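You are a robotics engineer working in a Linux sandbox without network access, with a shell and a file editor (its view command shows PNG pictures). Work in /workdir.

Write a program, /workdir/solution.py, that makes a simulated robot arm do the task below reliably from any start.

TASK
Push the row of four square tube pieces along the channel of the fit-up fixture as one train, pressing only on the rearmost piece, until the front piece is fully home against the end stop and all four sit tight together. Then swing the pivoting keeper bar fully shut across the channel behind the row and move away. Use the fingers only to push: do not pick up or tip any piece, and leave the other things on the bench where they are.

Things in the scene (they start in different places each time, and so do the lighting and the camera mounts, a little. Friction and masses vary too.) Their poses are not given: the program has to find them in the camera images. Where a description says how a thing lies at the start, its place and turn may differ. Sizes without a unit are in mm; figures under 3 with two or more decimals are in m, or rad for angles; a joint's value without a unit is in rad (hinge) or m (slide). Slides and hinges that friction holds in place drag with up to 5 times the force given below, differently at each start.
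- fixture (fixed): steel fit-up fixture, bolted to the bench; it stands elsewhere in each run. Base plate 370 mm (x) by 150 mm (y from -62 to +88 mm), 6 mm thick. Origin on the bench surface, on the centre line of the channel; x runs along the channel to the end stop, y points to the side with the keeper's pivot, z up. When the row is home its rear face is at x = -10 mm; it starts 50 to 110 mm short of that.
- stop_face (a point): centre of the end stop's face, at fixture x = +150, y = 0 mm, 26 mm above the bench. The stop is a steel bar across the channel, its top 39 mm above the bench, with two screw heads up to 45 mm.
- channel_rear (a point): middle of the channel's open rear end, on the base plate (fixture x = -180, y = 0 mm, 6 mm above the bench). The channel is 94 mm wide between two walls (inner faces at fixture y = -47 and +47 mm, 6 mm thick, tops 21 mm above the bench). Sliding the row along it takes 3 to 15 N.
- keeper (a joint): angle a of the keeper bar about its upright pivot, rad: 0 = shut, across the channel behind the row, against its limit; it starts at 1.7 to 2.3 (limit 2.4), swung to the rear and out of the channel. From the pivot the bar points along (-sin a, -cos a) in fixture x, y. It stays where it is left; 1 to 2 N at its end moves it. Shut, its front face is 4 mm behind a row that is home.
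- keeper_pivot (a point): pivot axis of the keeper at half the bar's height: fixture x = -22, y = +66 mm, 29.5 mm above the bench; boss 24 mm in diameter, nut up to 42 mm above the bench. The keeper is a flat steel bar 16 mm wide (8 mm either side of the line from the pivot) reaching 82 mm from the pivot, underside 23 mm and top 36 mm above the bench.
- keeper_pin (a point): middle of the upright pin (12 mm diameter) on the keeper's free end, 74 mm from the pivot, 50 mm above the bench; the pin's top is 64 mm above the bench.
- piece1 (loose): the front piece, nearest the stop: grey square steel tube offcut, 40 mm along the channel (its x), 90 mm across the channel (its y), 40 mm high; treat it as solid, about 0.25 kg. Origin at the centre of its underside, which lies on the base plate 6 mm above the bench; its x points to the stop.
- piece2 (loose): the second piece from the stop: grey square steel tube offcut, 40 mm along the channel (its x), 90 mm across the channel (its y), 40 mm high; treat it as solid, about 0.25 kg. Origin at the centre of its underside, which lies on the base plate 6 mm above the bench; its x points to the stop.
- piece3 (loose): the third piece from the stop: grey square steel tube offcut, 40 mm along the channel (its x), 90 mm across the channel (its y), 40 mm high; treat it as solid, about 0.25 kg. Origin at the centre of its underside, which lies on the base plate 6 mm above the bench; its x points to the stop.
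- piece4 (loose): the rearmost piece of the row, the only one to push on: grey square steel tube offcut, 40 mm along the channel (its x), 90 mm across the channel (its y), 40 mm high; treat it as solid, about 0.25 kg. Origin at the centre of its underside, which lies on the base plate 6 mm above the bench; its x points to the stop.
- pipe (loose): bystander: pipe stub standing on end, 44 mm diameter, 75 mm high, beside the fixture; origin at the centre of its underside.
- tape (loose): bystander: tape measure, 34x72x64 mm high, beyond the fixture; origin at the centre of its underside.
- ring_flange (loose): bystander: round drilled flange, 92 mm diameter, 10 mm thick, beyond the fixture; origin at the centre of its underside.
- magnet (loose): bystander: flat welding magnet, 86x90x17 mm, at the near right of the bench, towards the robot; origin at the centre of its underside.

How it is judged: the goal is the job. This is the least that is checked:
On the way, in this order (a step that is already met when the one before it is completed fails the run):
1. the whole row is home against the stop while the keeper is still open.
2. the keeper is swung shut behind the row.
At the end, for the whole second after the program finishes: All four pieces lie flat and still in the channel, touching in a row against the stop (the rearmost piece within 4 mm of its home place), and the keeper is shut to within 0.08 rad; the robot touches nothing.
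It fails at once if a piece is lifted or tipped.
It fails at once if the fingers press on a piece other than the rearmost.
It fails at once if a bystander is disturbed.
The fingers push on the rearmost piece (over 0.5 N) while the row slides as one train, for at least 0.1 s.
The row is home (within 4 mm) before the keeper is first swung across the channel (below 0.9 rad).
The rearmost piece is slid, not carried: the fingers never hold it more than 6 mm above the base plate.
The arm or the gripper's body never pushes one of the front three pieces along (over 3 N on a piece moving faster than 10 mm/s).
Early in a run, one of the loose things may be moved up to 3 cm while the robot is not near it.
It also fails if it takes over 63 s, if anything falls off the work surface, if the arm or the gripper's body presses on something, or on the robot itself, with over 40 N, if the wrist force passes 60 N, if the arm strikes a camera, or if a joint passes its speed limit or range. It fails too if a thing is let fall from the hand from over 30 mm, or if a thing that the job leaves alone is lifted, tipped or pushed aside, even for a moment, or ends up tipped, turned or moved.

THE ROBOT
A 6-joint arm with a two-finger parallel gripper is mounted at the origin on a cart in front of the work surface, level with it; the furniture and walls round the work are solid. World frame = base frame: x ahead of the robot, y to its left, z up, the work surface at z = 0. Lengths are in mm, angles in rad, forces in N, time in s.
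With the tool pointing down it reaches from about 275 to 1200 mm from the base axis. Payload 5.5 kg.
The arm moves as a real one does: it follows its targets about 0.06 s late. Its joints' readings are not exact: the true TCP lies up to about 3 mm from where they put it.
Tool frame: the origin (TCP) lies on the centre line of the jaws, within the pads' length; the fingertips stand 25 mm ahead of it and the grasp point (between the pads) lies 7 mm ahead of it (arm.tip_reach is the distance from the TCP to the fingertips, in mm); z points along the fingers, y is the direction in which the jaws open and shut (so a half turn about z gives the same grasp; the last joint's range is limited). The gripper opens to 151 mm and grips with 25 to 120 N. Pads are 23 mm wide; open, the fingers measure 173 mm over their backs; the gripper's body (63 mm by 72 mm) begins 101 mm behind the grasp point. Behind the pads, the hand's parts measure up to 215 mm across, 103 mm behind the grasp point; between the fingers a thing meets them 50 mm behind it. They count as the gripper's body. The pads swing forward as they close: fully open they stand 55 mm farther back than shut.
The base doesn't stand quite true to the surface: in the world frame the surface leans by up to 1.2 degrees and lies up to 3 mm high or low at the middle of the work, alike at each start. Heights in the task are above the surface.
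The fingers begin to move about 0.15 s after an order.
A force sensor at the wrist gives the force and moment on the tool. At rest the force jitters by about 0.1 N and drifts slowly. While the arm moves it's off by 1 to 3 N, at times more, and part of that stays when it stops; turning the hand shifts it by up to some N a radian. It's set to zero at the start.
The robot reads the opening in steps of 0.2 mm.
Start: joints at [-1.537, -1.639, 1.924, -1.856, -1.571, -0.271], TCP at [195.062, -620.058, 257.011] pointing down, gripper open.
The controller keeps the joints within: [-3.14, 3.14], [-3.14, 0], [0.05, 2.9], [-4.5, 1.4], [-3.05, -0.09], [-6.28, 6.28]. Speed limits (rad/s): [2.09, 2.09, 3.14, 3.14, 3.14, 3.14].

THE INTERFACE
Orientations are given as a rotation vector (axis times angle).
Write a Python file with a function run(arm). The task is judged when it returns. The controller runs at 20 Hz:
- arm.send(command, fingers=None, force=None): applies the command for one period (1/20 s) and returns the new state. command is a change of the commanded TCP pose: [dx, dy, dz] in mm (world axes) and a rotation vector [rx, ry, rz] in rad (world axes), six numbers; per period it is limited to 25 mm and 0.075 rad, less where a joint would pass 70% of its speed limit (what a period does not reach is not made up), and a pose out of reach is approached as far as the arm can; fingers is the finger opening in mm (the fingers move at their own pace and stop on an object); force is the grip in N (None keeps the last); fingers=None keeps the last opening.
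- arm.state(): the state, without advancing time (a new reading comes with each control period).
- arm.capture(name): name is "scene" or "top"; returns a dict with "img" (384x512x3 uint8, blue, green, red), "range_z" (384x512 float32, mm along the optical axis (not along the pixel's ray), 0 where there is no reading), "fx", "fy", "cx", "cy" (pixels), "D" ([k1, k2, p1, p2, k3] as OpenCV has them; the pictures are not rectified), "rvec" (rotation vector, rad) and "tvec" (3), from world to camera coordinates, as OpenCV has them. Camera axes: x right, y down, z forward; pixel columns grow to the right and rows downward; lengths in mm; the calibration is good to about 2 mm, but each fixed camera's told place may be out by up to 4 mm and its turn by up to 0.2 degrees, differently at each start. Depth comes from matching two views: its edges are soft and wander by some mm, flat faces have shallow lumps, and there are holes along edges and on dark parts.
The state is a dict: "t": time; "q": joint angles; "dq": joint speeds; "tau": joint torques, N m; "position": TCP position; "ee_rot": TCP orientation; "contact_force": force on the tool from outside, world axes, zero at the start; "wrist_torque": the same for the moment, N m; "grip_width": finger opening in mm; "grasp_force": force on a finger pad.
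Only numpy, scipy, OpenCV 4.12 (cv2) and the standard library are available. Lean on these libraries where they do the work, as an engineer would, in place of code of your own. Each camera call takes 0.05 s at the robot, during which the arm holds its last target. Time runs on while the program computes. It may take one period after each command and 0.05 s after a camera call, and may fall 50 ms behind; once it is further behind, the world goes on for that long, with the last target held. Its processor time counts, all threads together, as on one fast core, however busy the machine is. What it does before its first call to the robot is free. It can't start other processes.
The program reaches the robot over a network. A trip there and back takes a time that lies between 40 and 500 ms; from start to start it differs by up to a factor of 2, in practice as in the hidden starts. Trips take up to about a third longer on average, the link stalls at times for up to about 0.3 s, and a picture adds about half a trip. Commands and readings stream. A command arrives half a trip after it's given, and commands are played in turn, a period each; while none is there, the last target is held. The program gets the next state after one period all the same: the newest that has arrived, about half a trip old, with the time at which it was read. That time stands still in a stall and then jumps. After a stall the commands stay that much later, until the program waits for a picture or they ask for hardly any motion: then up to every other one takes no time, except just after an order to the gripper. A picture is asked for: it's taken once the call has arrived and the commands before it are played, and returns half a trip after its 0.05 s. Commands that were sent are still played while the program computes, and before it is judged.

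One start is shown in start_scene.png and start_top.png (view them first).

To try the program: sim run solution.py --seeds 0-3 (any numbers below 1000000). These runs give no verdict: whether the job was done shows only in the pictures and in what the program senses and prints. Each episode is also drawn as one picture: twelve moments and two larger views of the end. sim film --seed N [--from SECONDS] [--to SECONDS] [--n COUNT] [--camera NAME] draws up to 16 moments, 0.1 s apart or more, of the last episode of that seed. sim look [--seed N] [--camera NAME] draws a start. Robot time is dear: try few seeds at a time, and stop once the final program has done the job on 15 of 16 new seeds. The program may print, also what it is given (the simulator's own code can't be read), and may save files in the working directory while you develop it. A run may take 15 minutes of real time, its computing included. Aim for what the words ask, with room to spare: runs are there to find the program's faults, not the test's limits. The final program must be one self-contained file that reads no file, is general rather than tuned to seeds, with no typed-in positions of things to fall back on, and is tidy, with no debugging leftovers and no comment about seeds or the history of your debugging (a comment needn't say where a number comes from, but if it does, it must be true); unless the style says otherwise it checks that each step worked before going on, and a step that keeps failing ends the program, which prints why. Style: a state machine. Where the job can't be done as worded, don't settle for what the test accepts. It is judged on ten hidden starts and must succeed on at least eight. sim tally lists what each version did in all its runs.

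View /workdir/start_scene.png

View /workdir/start_top.png

```bash
cd /workdir; ls -la; sim --help; sim run --help; sim look --help; nproc; python3 -c "import matplotlib"
```

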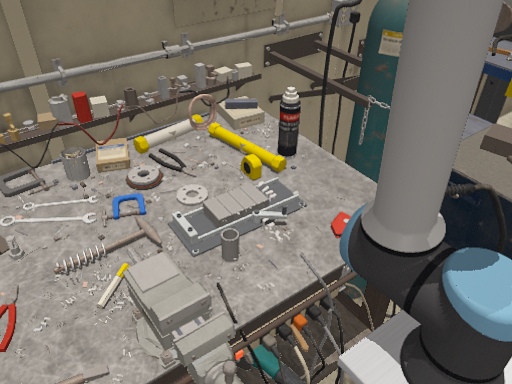

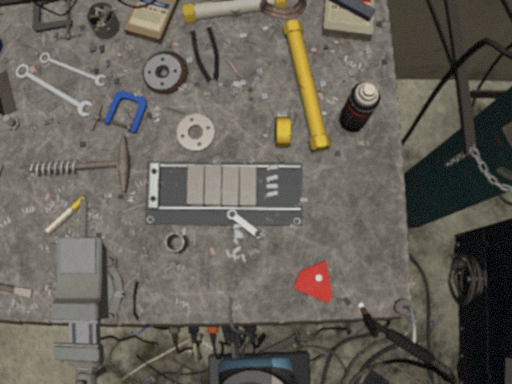

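```text
total 668
drwxr-xr-x  3 agent agent   4096 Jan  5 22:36 .
drwxr-xr-x 23 root  root    4096 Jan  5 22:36 ..
drwxr-xr-x  2 agent agent   4096 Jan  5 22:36 pics
-rw-r--r--  1 agent agent 323214 Jan  1  1970 start_scene.png
-rw-r--r--  1 agent agent 347204 Jan  1  1970 start_top.png
usage: sim [-h] {run,look,film,tally} ...

positional arguments:
  {run,look,film,tally}

options:
  -h, --help            show this help message and exit
usage: sim run [-h] [--seeds SEEDS] [--film] program

positional arguments:
  program

options:
  -h, --help     show this help message and exit
  --seeds SEEDS
  --film
usage: sim look [-h] [--seed SEED] [--camera CAMERA]

options:
  -h, --help       show this help message and exit
  --seed SEED
  --camera CAMERA
4
Traceback (most recent call last):
  File "<string>", line 1, in <module>
    import matplotlib
ModuleNotFoundError: No module named 'matplotlib'
```

```bash
cd /workdir; mkdir -p data; cat > cap.py <<'E'
import numpy as np, pickle, os, time
def run(arm):
    s=arm.state(); print(s)
    out={'top':[], 'scene':[]}
    for n in ('top','top','top','scene','scene'):
        out[n].append(arm.capture(n)); print(n, arm.state()['t'])
    for n in out:
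        print({k:v for k,v in out[n][0].items() if k not in('img','range_z')})
    tag='%08.3f'%abs(out['top'][0]['tvec'][0])
    print(tag)
    pickle.dump(out,open('data/cap_%s.pkl'%tag,'wb'))
E
sim run cap.py --seeds 0-3; ls -la data pics
```

```text
seed 0: ran (2.07 s)
  peaks (forces smoothed over 0.04 s; joint_speed as a share of its limit): {'wrist_N': 0.04, 'joint_speed': 0.0}
  printed:
    {'t': 0.0, 'q': array([-1.53700375, -1.6387019 ,  1.92420734, -1.85629856, -1.57080024,
           -0.27101009]), 'dq': array([ 0.00045583, -0.00023224, -0.00083753, -0.00058387, -0.00100826,
            0.00031172]), 'tau': array([-5.74830287e-01, -3.91934629e+01, -4.74127382e+01, -4.59640317e+00,
           -1.88511062e-02,  1.47208218e-02]), 'position': array([ 195.059125  , -620.05395672,  257.00698725]), 'ee_rot': array([-2.53293512e+00,  1.85845190e+00,  7.94800184e-06]), 'contact_force': array([0., 0., 0.]), 'wrist_torque': array([-4.55306779e-05, -6.40631184e-04,  3.87524466e-04]), 'grasp_force': 0.0, 'grip_width': 150.71499999999997}
    top 0.125
    top 0.275
    top 0.4333
    scene 0.5833
    scene 0.7417
    {'fx': 596.4613895160687, 'fy': 596.4613895160687, 'cx': 257.0590496254839, 'cy': 185.55100866235776, 'D': array([-0.30379466,  0.        ,  0.        ,  0.        ,  0.        ]), 'rvec': array([ 2.13069554, -2.12440046,  0.16551654]), 'tvec': array([  22.89057595,  628.17236529, 1272.23755931])}
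    {'fx': 443.923866919949, 'fy': 443.923866919949, 'cx': 258.15800670497254, 'cy': 194.87467381775997, 'D': array([0.02490755, 0.        , 0.        , 0.        , 0.        ]), 'rvec': array([ 1.06900758, -2.2718373 ,  1.07778706]), 'tvec': array([368.40031127, 326.81258417, 874.2117053 ])}
    0022.891
seed 1: ran (2.14 s)
  peaks (forces smoothed over 0.04 s; joint_speed as a share of its limit): {'wrist_N': 0.04, 'joint_speed': 0.0}
  printed:
    {'t': 0.0, 'q': array([-1.53699904, -1.63869759,  1.92420077, -1.85630325, -1.57079891,
           -0.27099763]), 'dq': array([-4.39641222e-05,  1.20084497e-04, -7.30931517e-04, -3.13147713e-04,
            3.82512747e-04,  9.42348391e-04]), 'tau': array([-5.66792757e-01, -3.92420658e+01, -4.73943938e+01, -4.59089884e+00,
            2.21063577e-02,  3.44105720e-02]), 'position': array([ 195.06273458, -620.05862286,  257.00923438]), 'ee_rot': array([ 2.53292434e+00, -1.85845909e+00,  4.40187428e-07]), 'contact_force': array([0., 0., 0.]), 'wrist_torque': array([0.00742528, 0.0049499 , 0.00279793]), 'grasp_force': 0.0, 'grip_width': 150.71499999999997}
    top 0.1417
    top 0.3083
    top 0.475
    scene 0.6333
    scene 0.8
    {'fx': 596.4613895160687, 'fy': 596.4613895160687, 'cx': 257.0590496254839, 'cy': 185.55100866235776, 'D': array([-0.30379466,  0.        ,  0.        ,  0.        ,  0.        ]), 'rvec': array([ 2.12156491, -2.16424633,  0.1448225 ]), 'tvec': array([  17.06170832,  597.99547015, 1284.25069628])}
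    {'fx': 443.923866919949, 'fy': 443.923866919949, 'cx': 258.15800670497254, 'cy': 194.87467381775997, 'D': array([0.02490755, 0.        , 0.        , 0.        , 0.        ]), 'rvec': array([ 1.1237422 , -2.24174033,  1.07781793]), 'tvec': array([397.46934694, 347.21697947, 867.05374412])}
    0017.062
seed 2: ran (2.17 s)
  peaks (forces smoothed over 0.04 s; joint_speed as a share of its limit): {'wrist_N': 0.04, 'joint_speed': 0.0}
  printed:
    {'t': 0.0, 'q': array([-1.5369927 , -1.63869742,  1.9242038 , -1.856299  , -1.57080404,
           -0.27099385]), 'dq': array([-1.34092971e-04, -3.31161062e-04,  3.45851123e-04, -2.22996677e-05,
            3.23095974e-05, -2.19716473e-04]), 'tau': array([-5.74697137e-01, -3.92747372e+01, -4.74141867e+01, -4.59714206e+00,
           -1.54879490e-02, -2.68036092e-02]), 'position': array([ 195.06463875, -620.05424862,  257.00659925]), 'ee_rot': array([ 2.53292888e+00, -1.85845743e+00, -1.31179981e-05]), 'contact_force': array([0., 0., 0.]), 'wrist_torque': array([-0.00011399,  0.00107873,  0.00081346]), 'grasp_force': 0.0, 'grip_width': 150.71499999999997}
    top 0.1333
    top 0.3
    top 0.475
    scene 0.65
    scene 0.825
    {'fx': 596.4613895160687, 'fy': 596.4613895160687, 'cx': 257.0590496254839, 'cy': 185.55100866235776, 'D': array([-0.30379466,  0.        ,  0.        ,  0.        ,  0.        ]), 'rvec': array([ 2.09471787, -2.15978103,  0.15226951]), 'tvec': array([  30.81439922,  611.34842337, 1301.07054158])}
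    {'fx': 443.923866919949, 'fy': 443.923866919949, 'cx': 258.15800670497254, 'cy': 194.87467381775997, 'D': array([0.02490755, 0.        , 0.        , 0.        , 0.        ]), 'rvec': array([ 1.12107411, -2.25380268,  1.08149396]), 'tvec': array([361.08268255, 345.38481999, 879.37405264])}
    0030.814
seed 3: ran (2.07 s)
  peaks (forces smoothed over 0.04 s; joint_speed as a share of its limit): {'wrist_N': 0.04, 'joint_speed': 0.0}
  printed:
    {'t': 0.0, 'q': array([-1.53699727, -1.63869827,  1.9241991 , -1.85629954, -1.57079257,
           -0.27100011]), 'dq': array([-2.53118077e-04,  3.53791875e-04, -3.46583206e-05,  1.21570163e-04,
           -5.48402049e-04, -4.99905737e-05]), 'tau': array([-6.05718732e-01, -3.93296284e+01, -4.74225368e+01, -4.55555955e+00,
            2.00230233e-03, -5.42016409e-03]), 'position': array([ 195.06619027, -620.0576501 ,  257.01033771]), 'ee_rot': array([-2.53293159e+00,  1.85845612e+00, -6.95355073e-06]), 'contact_force': array([0., 0., 0.]), 'wrist_torque': array([-0.00584551,  0.00091557,  0.00445618]), 'grasp_force': 0.0, 'grip_width': 150.71499999999997}
    top 0.125
    top 0.275
    top 0.4333
    scene 0.5833
    scene 0.7417
    {'fx': 596.4613895160687, 'fy': 596.4613895160687, 'cx': 257.0590496254839, 'cy': 185.55100866235776, 'D': array([-0.30379466,  0.        ,  0.        ,  0.        ,  0.        ]), 'rvec': array([ 2.1188408 , -2.14874519,  0.1398283 ]), 'tvec': array([  22.18153948,  610.60895214, 1301.43855321])}
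    {'fx': 443.923866919949, 'fy': 443.923866919949, 'cx': 258.15800670497254, 'cy': 194.87467381775997, 'D': array([0.02490755, 0.        , 0.        , 0.        , 0.        ]), 'rvec': array([ 1.15644514, -2.2375371 ,  1.08900418]), 'tvec': array([371.66222215, 361.18500007, 878.22796637])}
    0022.182
4 run
data:
total 26904
drwxr-xr-x 2 agent agent    4096 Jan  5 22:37 .
drwxr-xr-x 4 agent agent    4096 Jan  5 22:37 ..
-rw-r--r-- 1 agent agent 6883180 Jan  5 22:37 cap_0017.062.pkl
-rw-r--r-- 1 agent agent 6883180 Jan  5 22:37 cap_0022.182.pkl
-rw-r--r-- 1 agent agent 6883180 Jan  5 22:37 cap_0022.891.pkl
-rw-r--r-- 1 agent agent 6883180 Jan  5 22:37 cap_0030.814.pkl

pics:
total 8
drwxr-xr-x 2 agent agent 4096 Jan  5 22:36 .
drwxr-xr-x 4 agent agent 4096 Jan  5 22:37 ..
```

```bash
cd /workdir; cat > v1.py <<'E'
import numpy as np, cv2, pickle, glob
def cloud(c):
    K=np.array([[c['fx'],0,c['cx']],[0,c['fy'],c['cy']],[0,0,1]])
    u,v=np.meshgrid(np.arange(512.),np.arange(384.))
    n=cv2.undistortPointsIter(np.stack([u,v],-1).reshape(-1,1,2),K,c['D'],None,None,(3,30,1e-6)).reshape(384,512,2)
    z=c['range_z']; P=np.dstack([n*z[...,None],z])
    R=cv2.Rodrigues(c['rvec'])[0]
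    return (P-c['tvec'])@R, -R.T@c['tvec']
rows=[]
for f in sorted(glob.glob('data/cap*')):
    d=pickle.load(open(f,'rb'))
    c=d['top'][0]; W,C=cloud(c); print(C, cloud(d['scene'][0])[1], np.std((d['top'][1]['range_z']-c['range_z'])[(c['range_z']>0)&(d['top'][1]['range_z']>0)&(abs(W[...,2])<20)]))
    h=cv2.applyColorMap(np.clip((W[...,2]+10)*3,0,255).astype(np.uint8),cv2.COLORMAP_TURBO); h[c['range_z']==0]=0
    rows.append(cv2.resize(np.hstack([c['img'][120:280,110:370],h[120:280,110:370]]),None,fx=3,fy=3,interpolation=cv2.INTER_CUBIC))
cv2.imwrite('pics/a.png',np.vstack(rows))
E
python3 v1.py
```

View /workdir/pics/a.png

```text
[ 408.33585746   -4.27059766 1356.62563908] [-150.23762529  585.6118069   815.35953747] 4.745368
[ 408.30170787  -11.72217638 1378.48827592] [-160.68174748  576.97177371  825.32219219] 4.8149424
[ 406.0812035     7.12970158 1359.69118914] [-165.53576522  567.8830228   810.48019288] 4.828679
[ 392.81107521  -11.24219734 1383.13197068] [-169.57707898  565.81128184  821.01845874] 4.9425225
```

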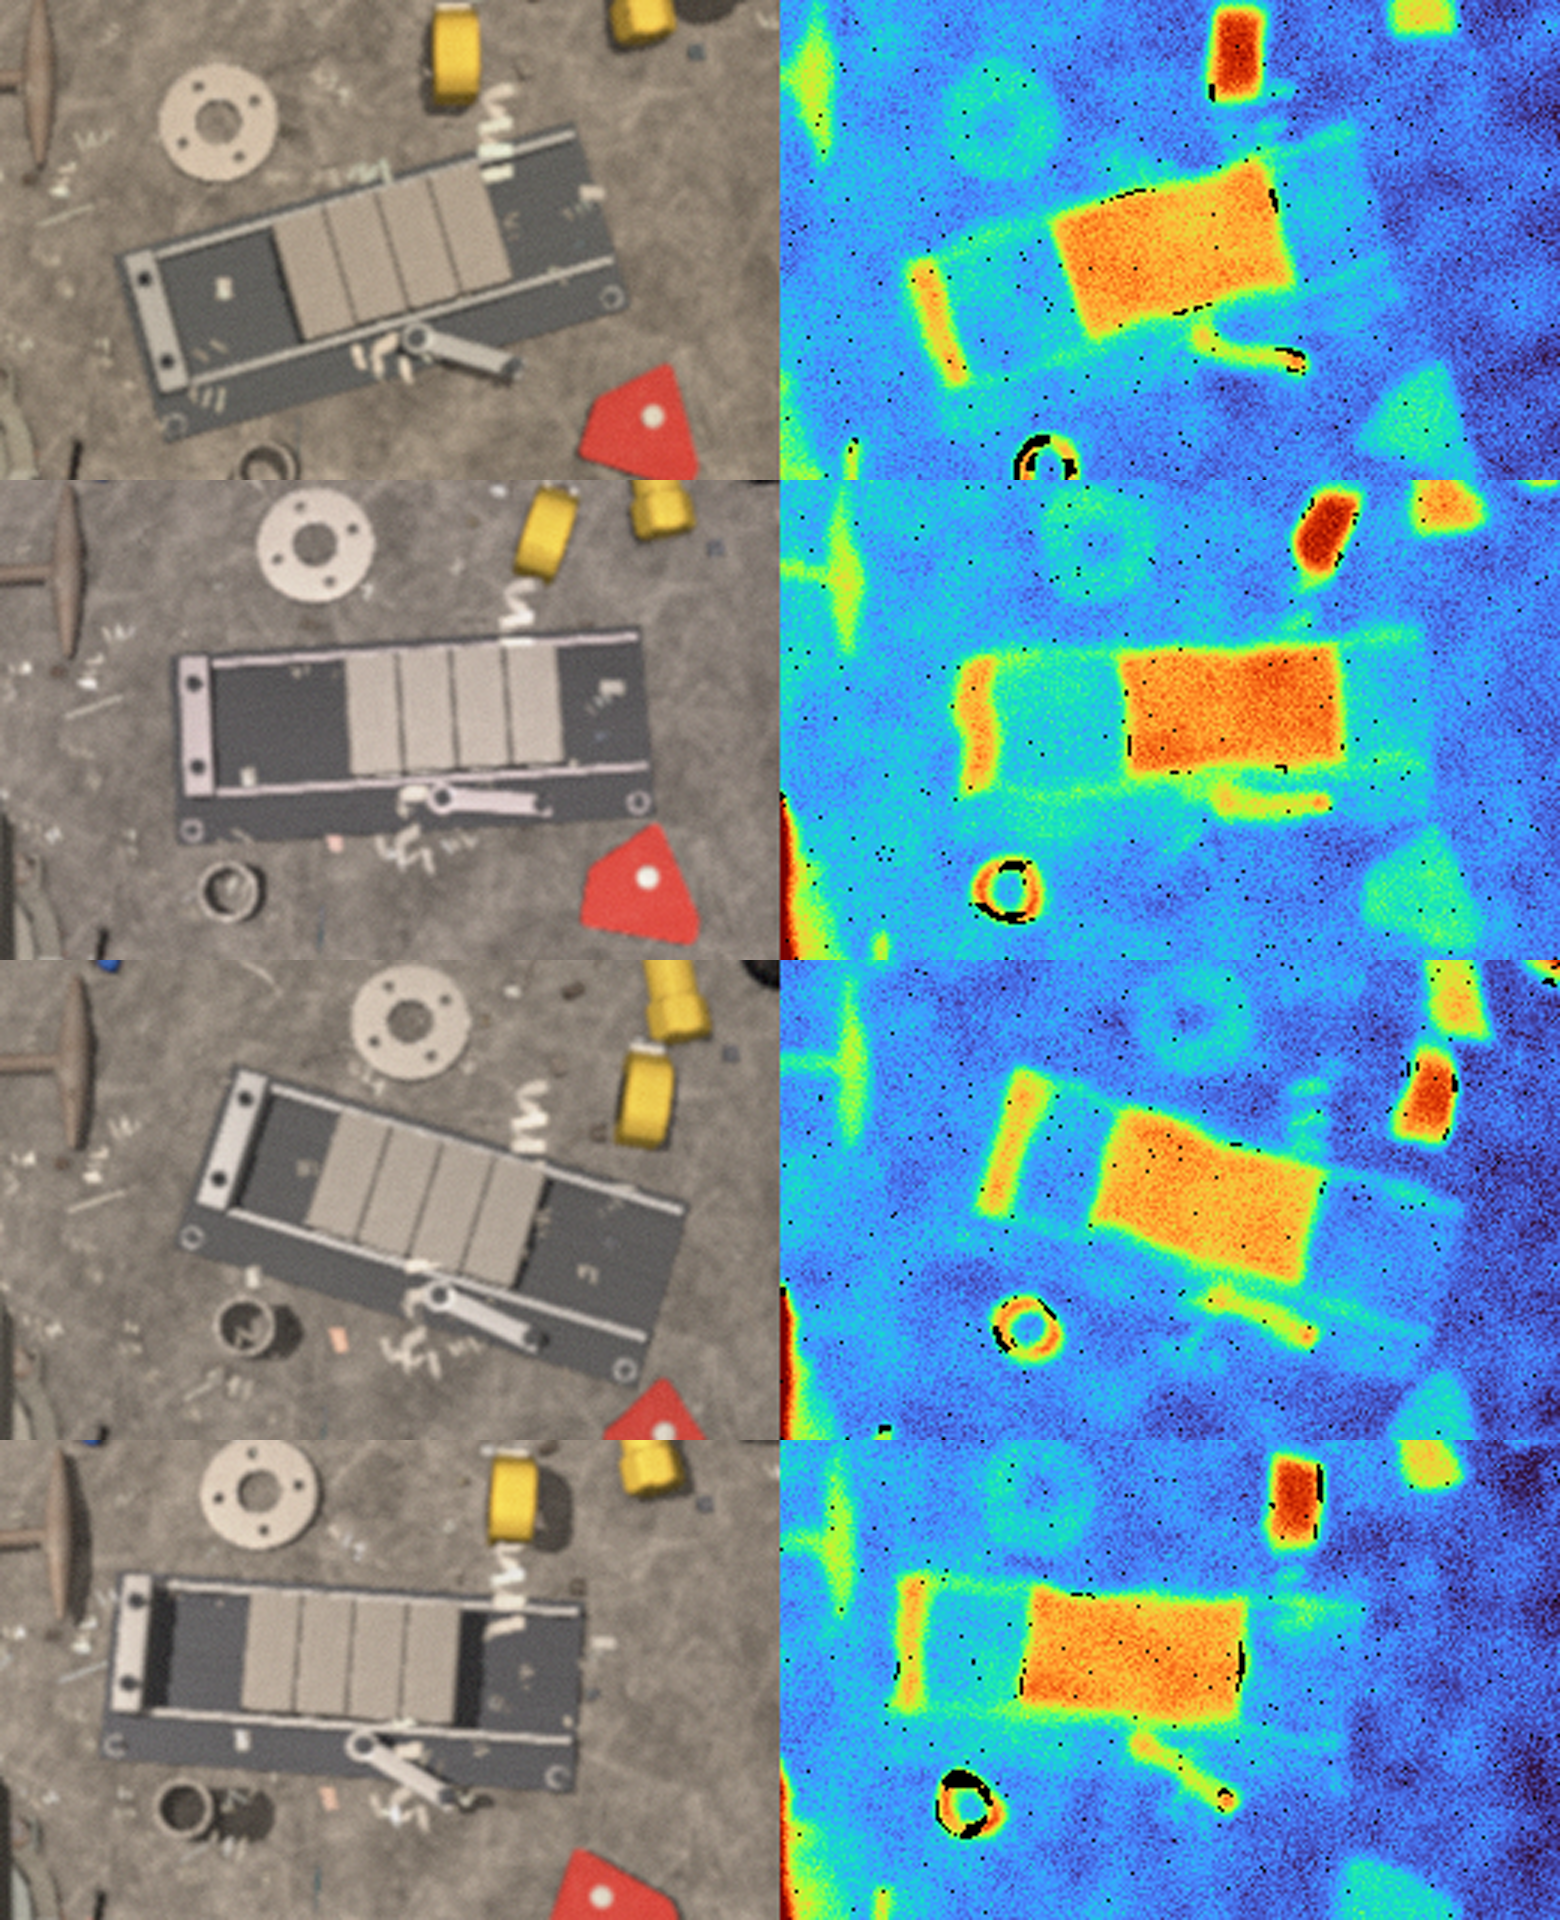

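```bash
cd /workdir; cat > percep.py <<'E'
"""Push four tube pieces home in the fit-up fixture, then swing the keeper shut.

Lengths are in mm, angles in rad, forces in N, times in s.
"""
import cv2
import numpy as np
from scipy import ndimage, optimize
from scipy.spatial.transform import Rotation

# The fixture and the pieces, in the fixture's frame.
PLATE_TOP = 6.0
CHANNEL_REAR = -180.0
WALL_Y, WALL_TOP = 50.0, 21.0
STOP_X, STOP_TOP = 150.0, 39.0
ROW_LENGTH, ROW_WIDTH, ROW_TOP = 160.0, 90.0, 46.0
HOME_X = STOP_X - ROW_LENGTH
PIVOT = np.array([-22.0, 66.0])
BAR_HALF_WIDTH, BAR_TOP, NUT_TOP = 8.0, 36.0, 42.0


class StepFailed(Exception):
    """A step did not have the result it was meant to have."""


# ---------------------------------------------------------------- geometry

def grid(xs, ys, z):
    """Points at height z, indexed [x, y, coordinate]."""
    x, y = np.meshgrid(xs, ys, indexing="ij")
    return np.stack([x, y, np.full(x.shape, z)], -1).astype(float)


def keeper_point(angle, along, aside, z):
    """A point that turns with the keeper; `aside` is positive on the side that is pushed."""
    s, c = np.sin(angle), np.cos(angle)
    return np.stack(np.broadcast_arrays(PIVOT[0] - along * s - aside * c,
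                                        PIVOT[1] - along * c + aside * s, z), -1)


class Frame:
    """A frame on the bench plane z = plane . (x, y, 1)."""

    def __init__(self, plane, x, y, yaw):
        self.plane, self.pose = plane, np.array([x, y, yaw])
        up = np.array([-plane[0], -plane[1], 1.0])
        side = np.cross(up, [np.cos(yaw), np.sin(yaw), 0.0])
        axes = np.column_stack([np.cross(side, up), side, up])
        self.axes = axes / np.linalg.norm(axes, axis=0)
        self.origin = np.array([x, y, plane @ [x, y, 1.0]])

    def to_world(self, points):
        return np.asarray(points) @ self.axes.T + self.origin

    def to_local(self, points):
        return (np.asarray(points) - self.origin) @ self.axes


# -------------------------------------------------------------- perception

class View:
    """The mean of a few pictures from one camera, with its point cloud."""

    def __init__(self, shots):
        shot = shots[0]
        self.K = np.array([[shot["fx"], 0, shot["cx"]], [0, shot["fy"], shot["cy"]], [0, 0, 1]])
        self.D, self.rvec, self.tvec = (np.asarray(shot[k], float) for k in ("D", "rvec", "tvec"))
        grey = np.mean([cv2.cvtColor(s["img"], cv2.COLOR_BGR2GRAY) for s in shots], 0)
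        self.log_grey = np.log(grey + 60.0)
        ranges = np.array([s["range_z"] for s in shots])
        count = (ranges > 0).sum(0)
        v, u = np.nonzero(count)
        depth = ranges.sum(0)[v, u] / count[v, u]
        rays = cv2.undistortPoints(np.column_stack([u, v]).astype(float)[:, None], self.K, self.D)
        points = np.column_stack([rays[:, 0] * depth[:, None], depth])
        self.cloud = (points - self.tvec) @ cv2.Rodrigues(self.rvec)[0]

    def brightness(self, points):
        """Log brightness of the picture where these world points appear."""
        pixels = cv2.projectPoints(points.reshape(-1, 3), self.rvec, self.tvec, self.K, self.D)[0]
        values = ndimage.map_coordinates(self.log_grey, pixels[:, 0].T[::-1], order=1, mode="nearest")
        return values.reshape(points.shape[:-1])


class HeightMap:
    """Heights above the bench, by position in a frame that lies on it."""
    CELL = 3.0

    def __init__(self, view, frame, reach):
        self.reach = reach
        points = frame.to_local(view.cloud)
        points = points[(np.abs(points[:, :2]) < reach).all(1) & (points[:, 2] > -30)]
        size = int(2 * reach / self.CELL) + 2
        cells = np.rint((points[:, :2] + reach) / self.CELL).astype(int) @ [size, 1]
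        total, count = (cv2.GaussianBlur(np.bincount(cells, w, size * size).reshape(size, size), (0, 0), 0.6)
                        for w in (points[:, 2], np.ones(len(points))))
        self.heights = total / np.maximum(count, 1e-6)

    def at(self, points):
        cells = (points[..., :2] + self.reach) / self.CELL
        return ndimage.map_coordinates(self.heights, np.moveaxis(cells, -1, 0), order=1)


def fit_bench(view):
    points = view.cloud[np.abs(view.cloud[:, 2]) < 25][::7]
    if len(points) < 1000:
        raise StepFailed("the bench is not in view")
    design = np.column_stack([points[:, :2], np.ones(len(points))])
    return optimize.least_squares(lambda p: design @ p - points[:, 2], np.zeros(3),
                                  loss="cauchy", f_scale=2.0, x_scale="jac").x


def row_candidates(heights):
    """Centre and direction of each raised patch about as large as the row."""
    mask = (np.abs(heights.heights - ROW_TOP) < 13).astype(np.uint8)
    mask = cv2.morphologyEx(mask, cv2.MORPH_OPEN, cv2.getStructuringElement(cv2.MORPH_ELLIPSE, (9, 9)))
    bridged = cv2.morphologyEx(mask, cv2.MORPH_CLOSE, np.ones((15, 15), np.uint8))
    for image in (mask, bridged):
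        for contour in cv2.findContours(image, cv2.RETR_LIST, cv2.CHAIN_APPROX_NONE)[0]:
            outline = (contour[:, 0, ::-1] * heights.CELL - heights.reach).astype(np.float32)
            centre, (a, b), turn = cv2.minAreaRect(outline)
            if abs(min(a, b) - ROW_WIDTH) < 25 and -55 < max(a, b) - ROW_LENGTH < 65:
                yield np.array(centre), np.radians(turn) + (np.pi / 2 if b > a else 0.0)


def contrast_pairs():
    """Per feature of the fixture, points that look bright and neighbours that look dark."""
    pairs = []
    along = np.arange(CHANNEL_REAR + 5, STOP_X - 5, 6.0)
    for y in (WALL_Y, -WALL_Y):
        pairs.append((grid(along, [y, y], WALL_TOP), grid(along, [y - 5.5, y + 5.5], WALL_TOP)))
    across = np.arange(-42.0, 43.0, 4.0)
    pairs.append((grid(STOP_X + np.array([1.5, 3.0]), across, STOP_TOP),
                  grid(STOP_X - np.array([1.5, 3.0]), across, STOP_TOP)))
    around = np.linspace(0, 2 * np.pi, 24, endpoint=False)
    pairs.append((keeper_point(around, np.array([[9.5], [9.5]]), 0.0, BAR_TOP),
                  keeper_point(around, np.array([[4.0], [15.0]]), 0.0, np.array([[NUT_TOP], [BAR_TOP]]))))
    return pairs


def refine_fixture(view, guess):
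    """Fit the bright wall tops, stop and keeper boss to the picture; also give the weakest contrast."""
    pairs = [np.array(pair) for pair in contrast_pairs()]

    def shifted(d):
        x, y, _ = guess.to_world([d[0], d[1], 0.0])
        return Frame(guess.plane, x, y, guess.pose[2] + d[2] / STOP_X)

    def contrasts(d, features):
        frame = shifted(d)
        return [np.subtract(*view.brightness(frame.to_world(pair))).mean() for pair in features]

    offsets = np.arange(-9.0, 9.1, 1.5)
    d = max(((0.0, y, t) for y in offsets for t in offsets), key=lambda d: sum(contrasts(d, pairs[:2])))
    d = max(((x, d[1], d[2]) for x in offsets), key=lambda d: sum(contrasts(d, pairs[2:])))
    d = optimize.minimize(lambda d: -sum(contrasts(d, pairs)), d, method="Nelder-Mead",
                          options={"initial_simplex": np.vstack([d, d + np.eye(3)]),
                                   "xatol": 0.05, "fatol": 1e-3}).x
    return shifted(d), min(contrasts(d, pairs))


def find_fixture(view):
    """The fixture's frame: roughly from the heights of row and stop, then finely from the picture."""
    plane = fit_bench(view)
    bench = Frame(plane, 0.0, 0.0, 0.0)
    heights = HeightMap(view, bench, 1200.0)
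    fits = []
    for centre, direction in row_candidates(heights):
        for yaw in (direction, direction + np.pi):
            row = Frame(plane, *centre, yaw)
            xs = np.arange(70.0, 290.0)
            profile = heights.at(bench.to_local(row.to_world(grid(xs, np.arange(-36, 37, 6), 0.0))))
            edges = np.diff((np.median(profile, 1) > (PLATE_TOP + STOP_TOP) / 2).astype(int))
            for far_side in xs[1:][edges < 0]:
                x, y, _ = row.to_world([far_side - STOP_DEPTH - STOP_X, 0.0, 0.0])
                guess = Frame(plane, x, y, yaw)
                if heights.at(bench.to_local(guess.to_world([[*PIVOT, 0.0]])))[0] > WALL_TOP:
                    fits.append(refine_fixture(view, guess))
    fixture, contrast = max(fits, key=lambda fit: fit[1], default=(None, 0.0))
    print([round(f[1],2) for f in fits])
    if contrast < 0.06:
        raise StepFailed("the fixture was not found")
    return fixture


def find_row(view, fixture):
    """Fixture x of the row's rear face."""
    across = np.arange(-40.0, -17.0, 2.0)  # the strip of the channel that the keeper never covers
    xs = np.arange(CHANNEL_REAR, STOP_X)
    profile = np.median(HeightMap(view, fixture, 250.0).at(grid(xs, across, 0.0)), 1)
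    raised = ndimage.binary_opening(profile > (PLATE_TOP + ROW_TOP) / 2 + 4, np.ones(25))
    if not raised.any():
        raise StepFailed("the row was not found in the channel")
    xs = xs[raised.argmax()] + np.arange(-9.0, 9.1, 0.25)
    shade = view.brightness(fixture.to_world([grid(xs + d, across, ROW_TOP) for d in (1.5, -1.5)]))
    print('depth rear',xs.mean())
    return xs[np.median(shade[0] - shade[1], 1).argmax()]


def find_keeper(view, fixture):
    """The keeper's angle: where a bright strip of the bar's width and height leaves the pivot."""
    angles = np.arange(-0.1, 2.5, 0.01)[:, None]
    along = np.arange(20.0, 66.0, 2.0)

    def shade(aside):
        return view.brightness(fixture.to_world(keeper_point(angles, along, aside, BAR_TOP)))

    edges = [(shade(side * (BAR_HALF_WIDTH - 2)) - shade(side * (BAR_HALF_WIDTH + 2))).mean(1)
             for side in (1, -1)]
    height = np.median(HeightMap(view, fixture, 250.0).at(keeper_point(angles, along, 0.0, 0.0)), 1)
    score = np.where(height > WALL_TOP, np.mean(edges, 0) + np.min(edges, 0), 0.0)
    print('keeper',score.max(), height[score.argmax()], score[abs(angles[:,0]-angles[score.argmax(),0])>.2].max())
    if score.max() < 0.12:
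        raise StepFailed("the keeper was not found")
    return angles[score.argmax(), 0]
STOP_DEPTH=22.
E
cat > v2.py <<'E'
from percep import *
import pickle,glob,time
rows=[]
for f in sorted(glob.glob('data/cap*')):
    d=pickle.load(open(f,'rb')); t=time.process_time()
    v=View(d['top']); F=find_fixture(v); r=find_row(v,F); a=find_keeper(v,F)
    print(F.pose,F.plane,F.origin,r,a,time.process_time()-t)
    s=View(d['scene']); p=fit_bench(s); print('scene',p,p@[*F.pose[:2],1])
    ims=[]
    for vv in (v,s):
        g=grid(np.arange(-200,200,.5),np.arange(150,-80,-.5),39.)
        im=cv2.cvtColor((np.exp(vv.brightness(F.to_world(g)))-60).T.astype(np.uint8).copy(),8)
        px=lambda p:(int((p[0]+200)*2),int((150-p[1])*2))
        for p in [PIVOT,(150,0),(172,0),(150,50),(150,-50),(r,0),(-180,50),(-180,-50),keeper_point(a,74,0,0)]: cv2.circle(im,px(p),2,(0,0,255),-1)
        ims.append(im)
    rows.append(np.hstack(ims))
cv2.imwrite('pics/a.png',np.vstack(rows))
P=np.vstack([v.cloud,s.cloud]); H=np.full((200,200),-100.)
i=((1400-P[:,0])/8).astype(int); j=((700-P[:,1])/8).astype(int); k=(i>=0)&(i<200)&(j>=0)&(j<200)
np.maximum.at(H,(i[k],j[k]),P[k,2])
im=cv2.resize(cv2.applyColorMap(np.clip((H+50)/2,0,255).astype(np.uint8),cv2.COLORMAP_TURBO),None,fx=4,fy=4,interpolation=0)
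for p in [(0,0),(195,-620),F.pose[:2]]: cv2.circle(im,(int((700-p[1])/2),int((1400-p[0])/2)),5,(255,255,255),-1)
cv2.imwrite('pics/b.png',im)
E
python3 v2.py
```

View /workdir/pics/a.png

View /workdir/pics/b.png

```text
[np.float64(0.24), np.float64(0.24)]
depth rear -104.0
keeper 0.665242426282355 29.88286601053811 0.03631755971229409
[553.07984086  64.22300848   1.83922105] [5.80074983e-04 1.76625768e-02 3.87471231e+00] [553.07984086  64.22300848   5.32988391] -99.75 2.1499999999999986 0.687978376
scene [ 0.00571441  0.01567648 -2.01758882] 2.149727395937443
[np.float64(0.31), np.float64(0.31)]
depth rear -113.0
keeper 0.7877044273112845 31.636656210498625 0.08229082442733392
[584.92083004  39.85231908   1.62063434] [1.30228106e-03 1.38175352e-02 6.60269694e+00] [584.92083004  39.85231908   7.91508908] -113.5 1.699999999999999 0.6223000319999996
scene [0.00541843 0.01085025 4.35001591] 7.951774519264083
[np.float64(0.29), np.float64(0.29)]
depth rear -69.0
keeper 0.7370500624420562 34.60576322568754 0.046824411545816284
[596.49107826  28.95335599   1.27747598] [0.00201587 0.0158283  1.26435616] [596.49107826  28.95335599   2.92508885] -71.5 1.709999999999999 0.6143396819999998
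scene [1.35812740e-03 1.59553984e-02 2.06206710e+00] 3.334140308951693
[np.float64(0.28), np.float64(0.28)]
depth rear -88.0
keeper 0.5296516530156452 30.936255996344478 0.06991523445790152
[600.86777221  90.30979568   1.47357466] [0.00401019 0.01789876 1.31072867] [600.86777221  90.30979568   5.3367545 ] -88.5 2.069999999999999 0.5995952109999996
scene [ 0.00606237  0.01530127 -2.88636175] 2.1381753051131227
```

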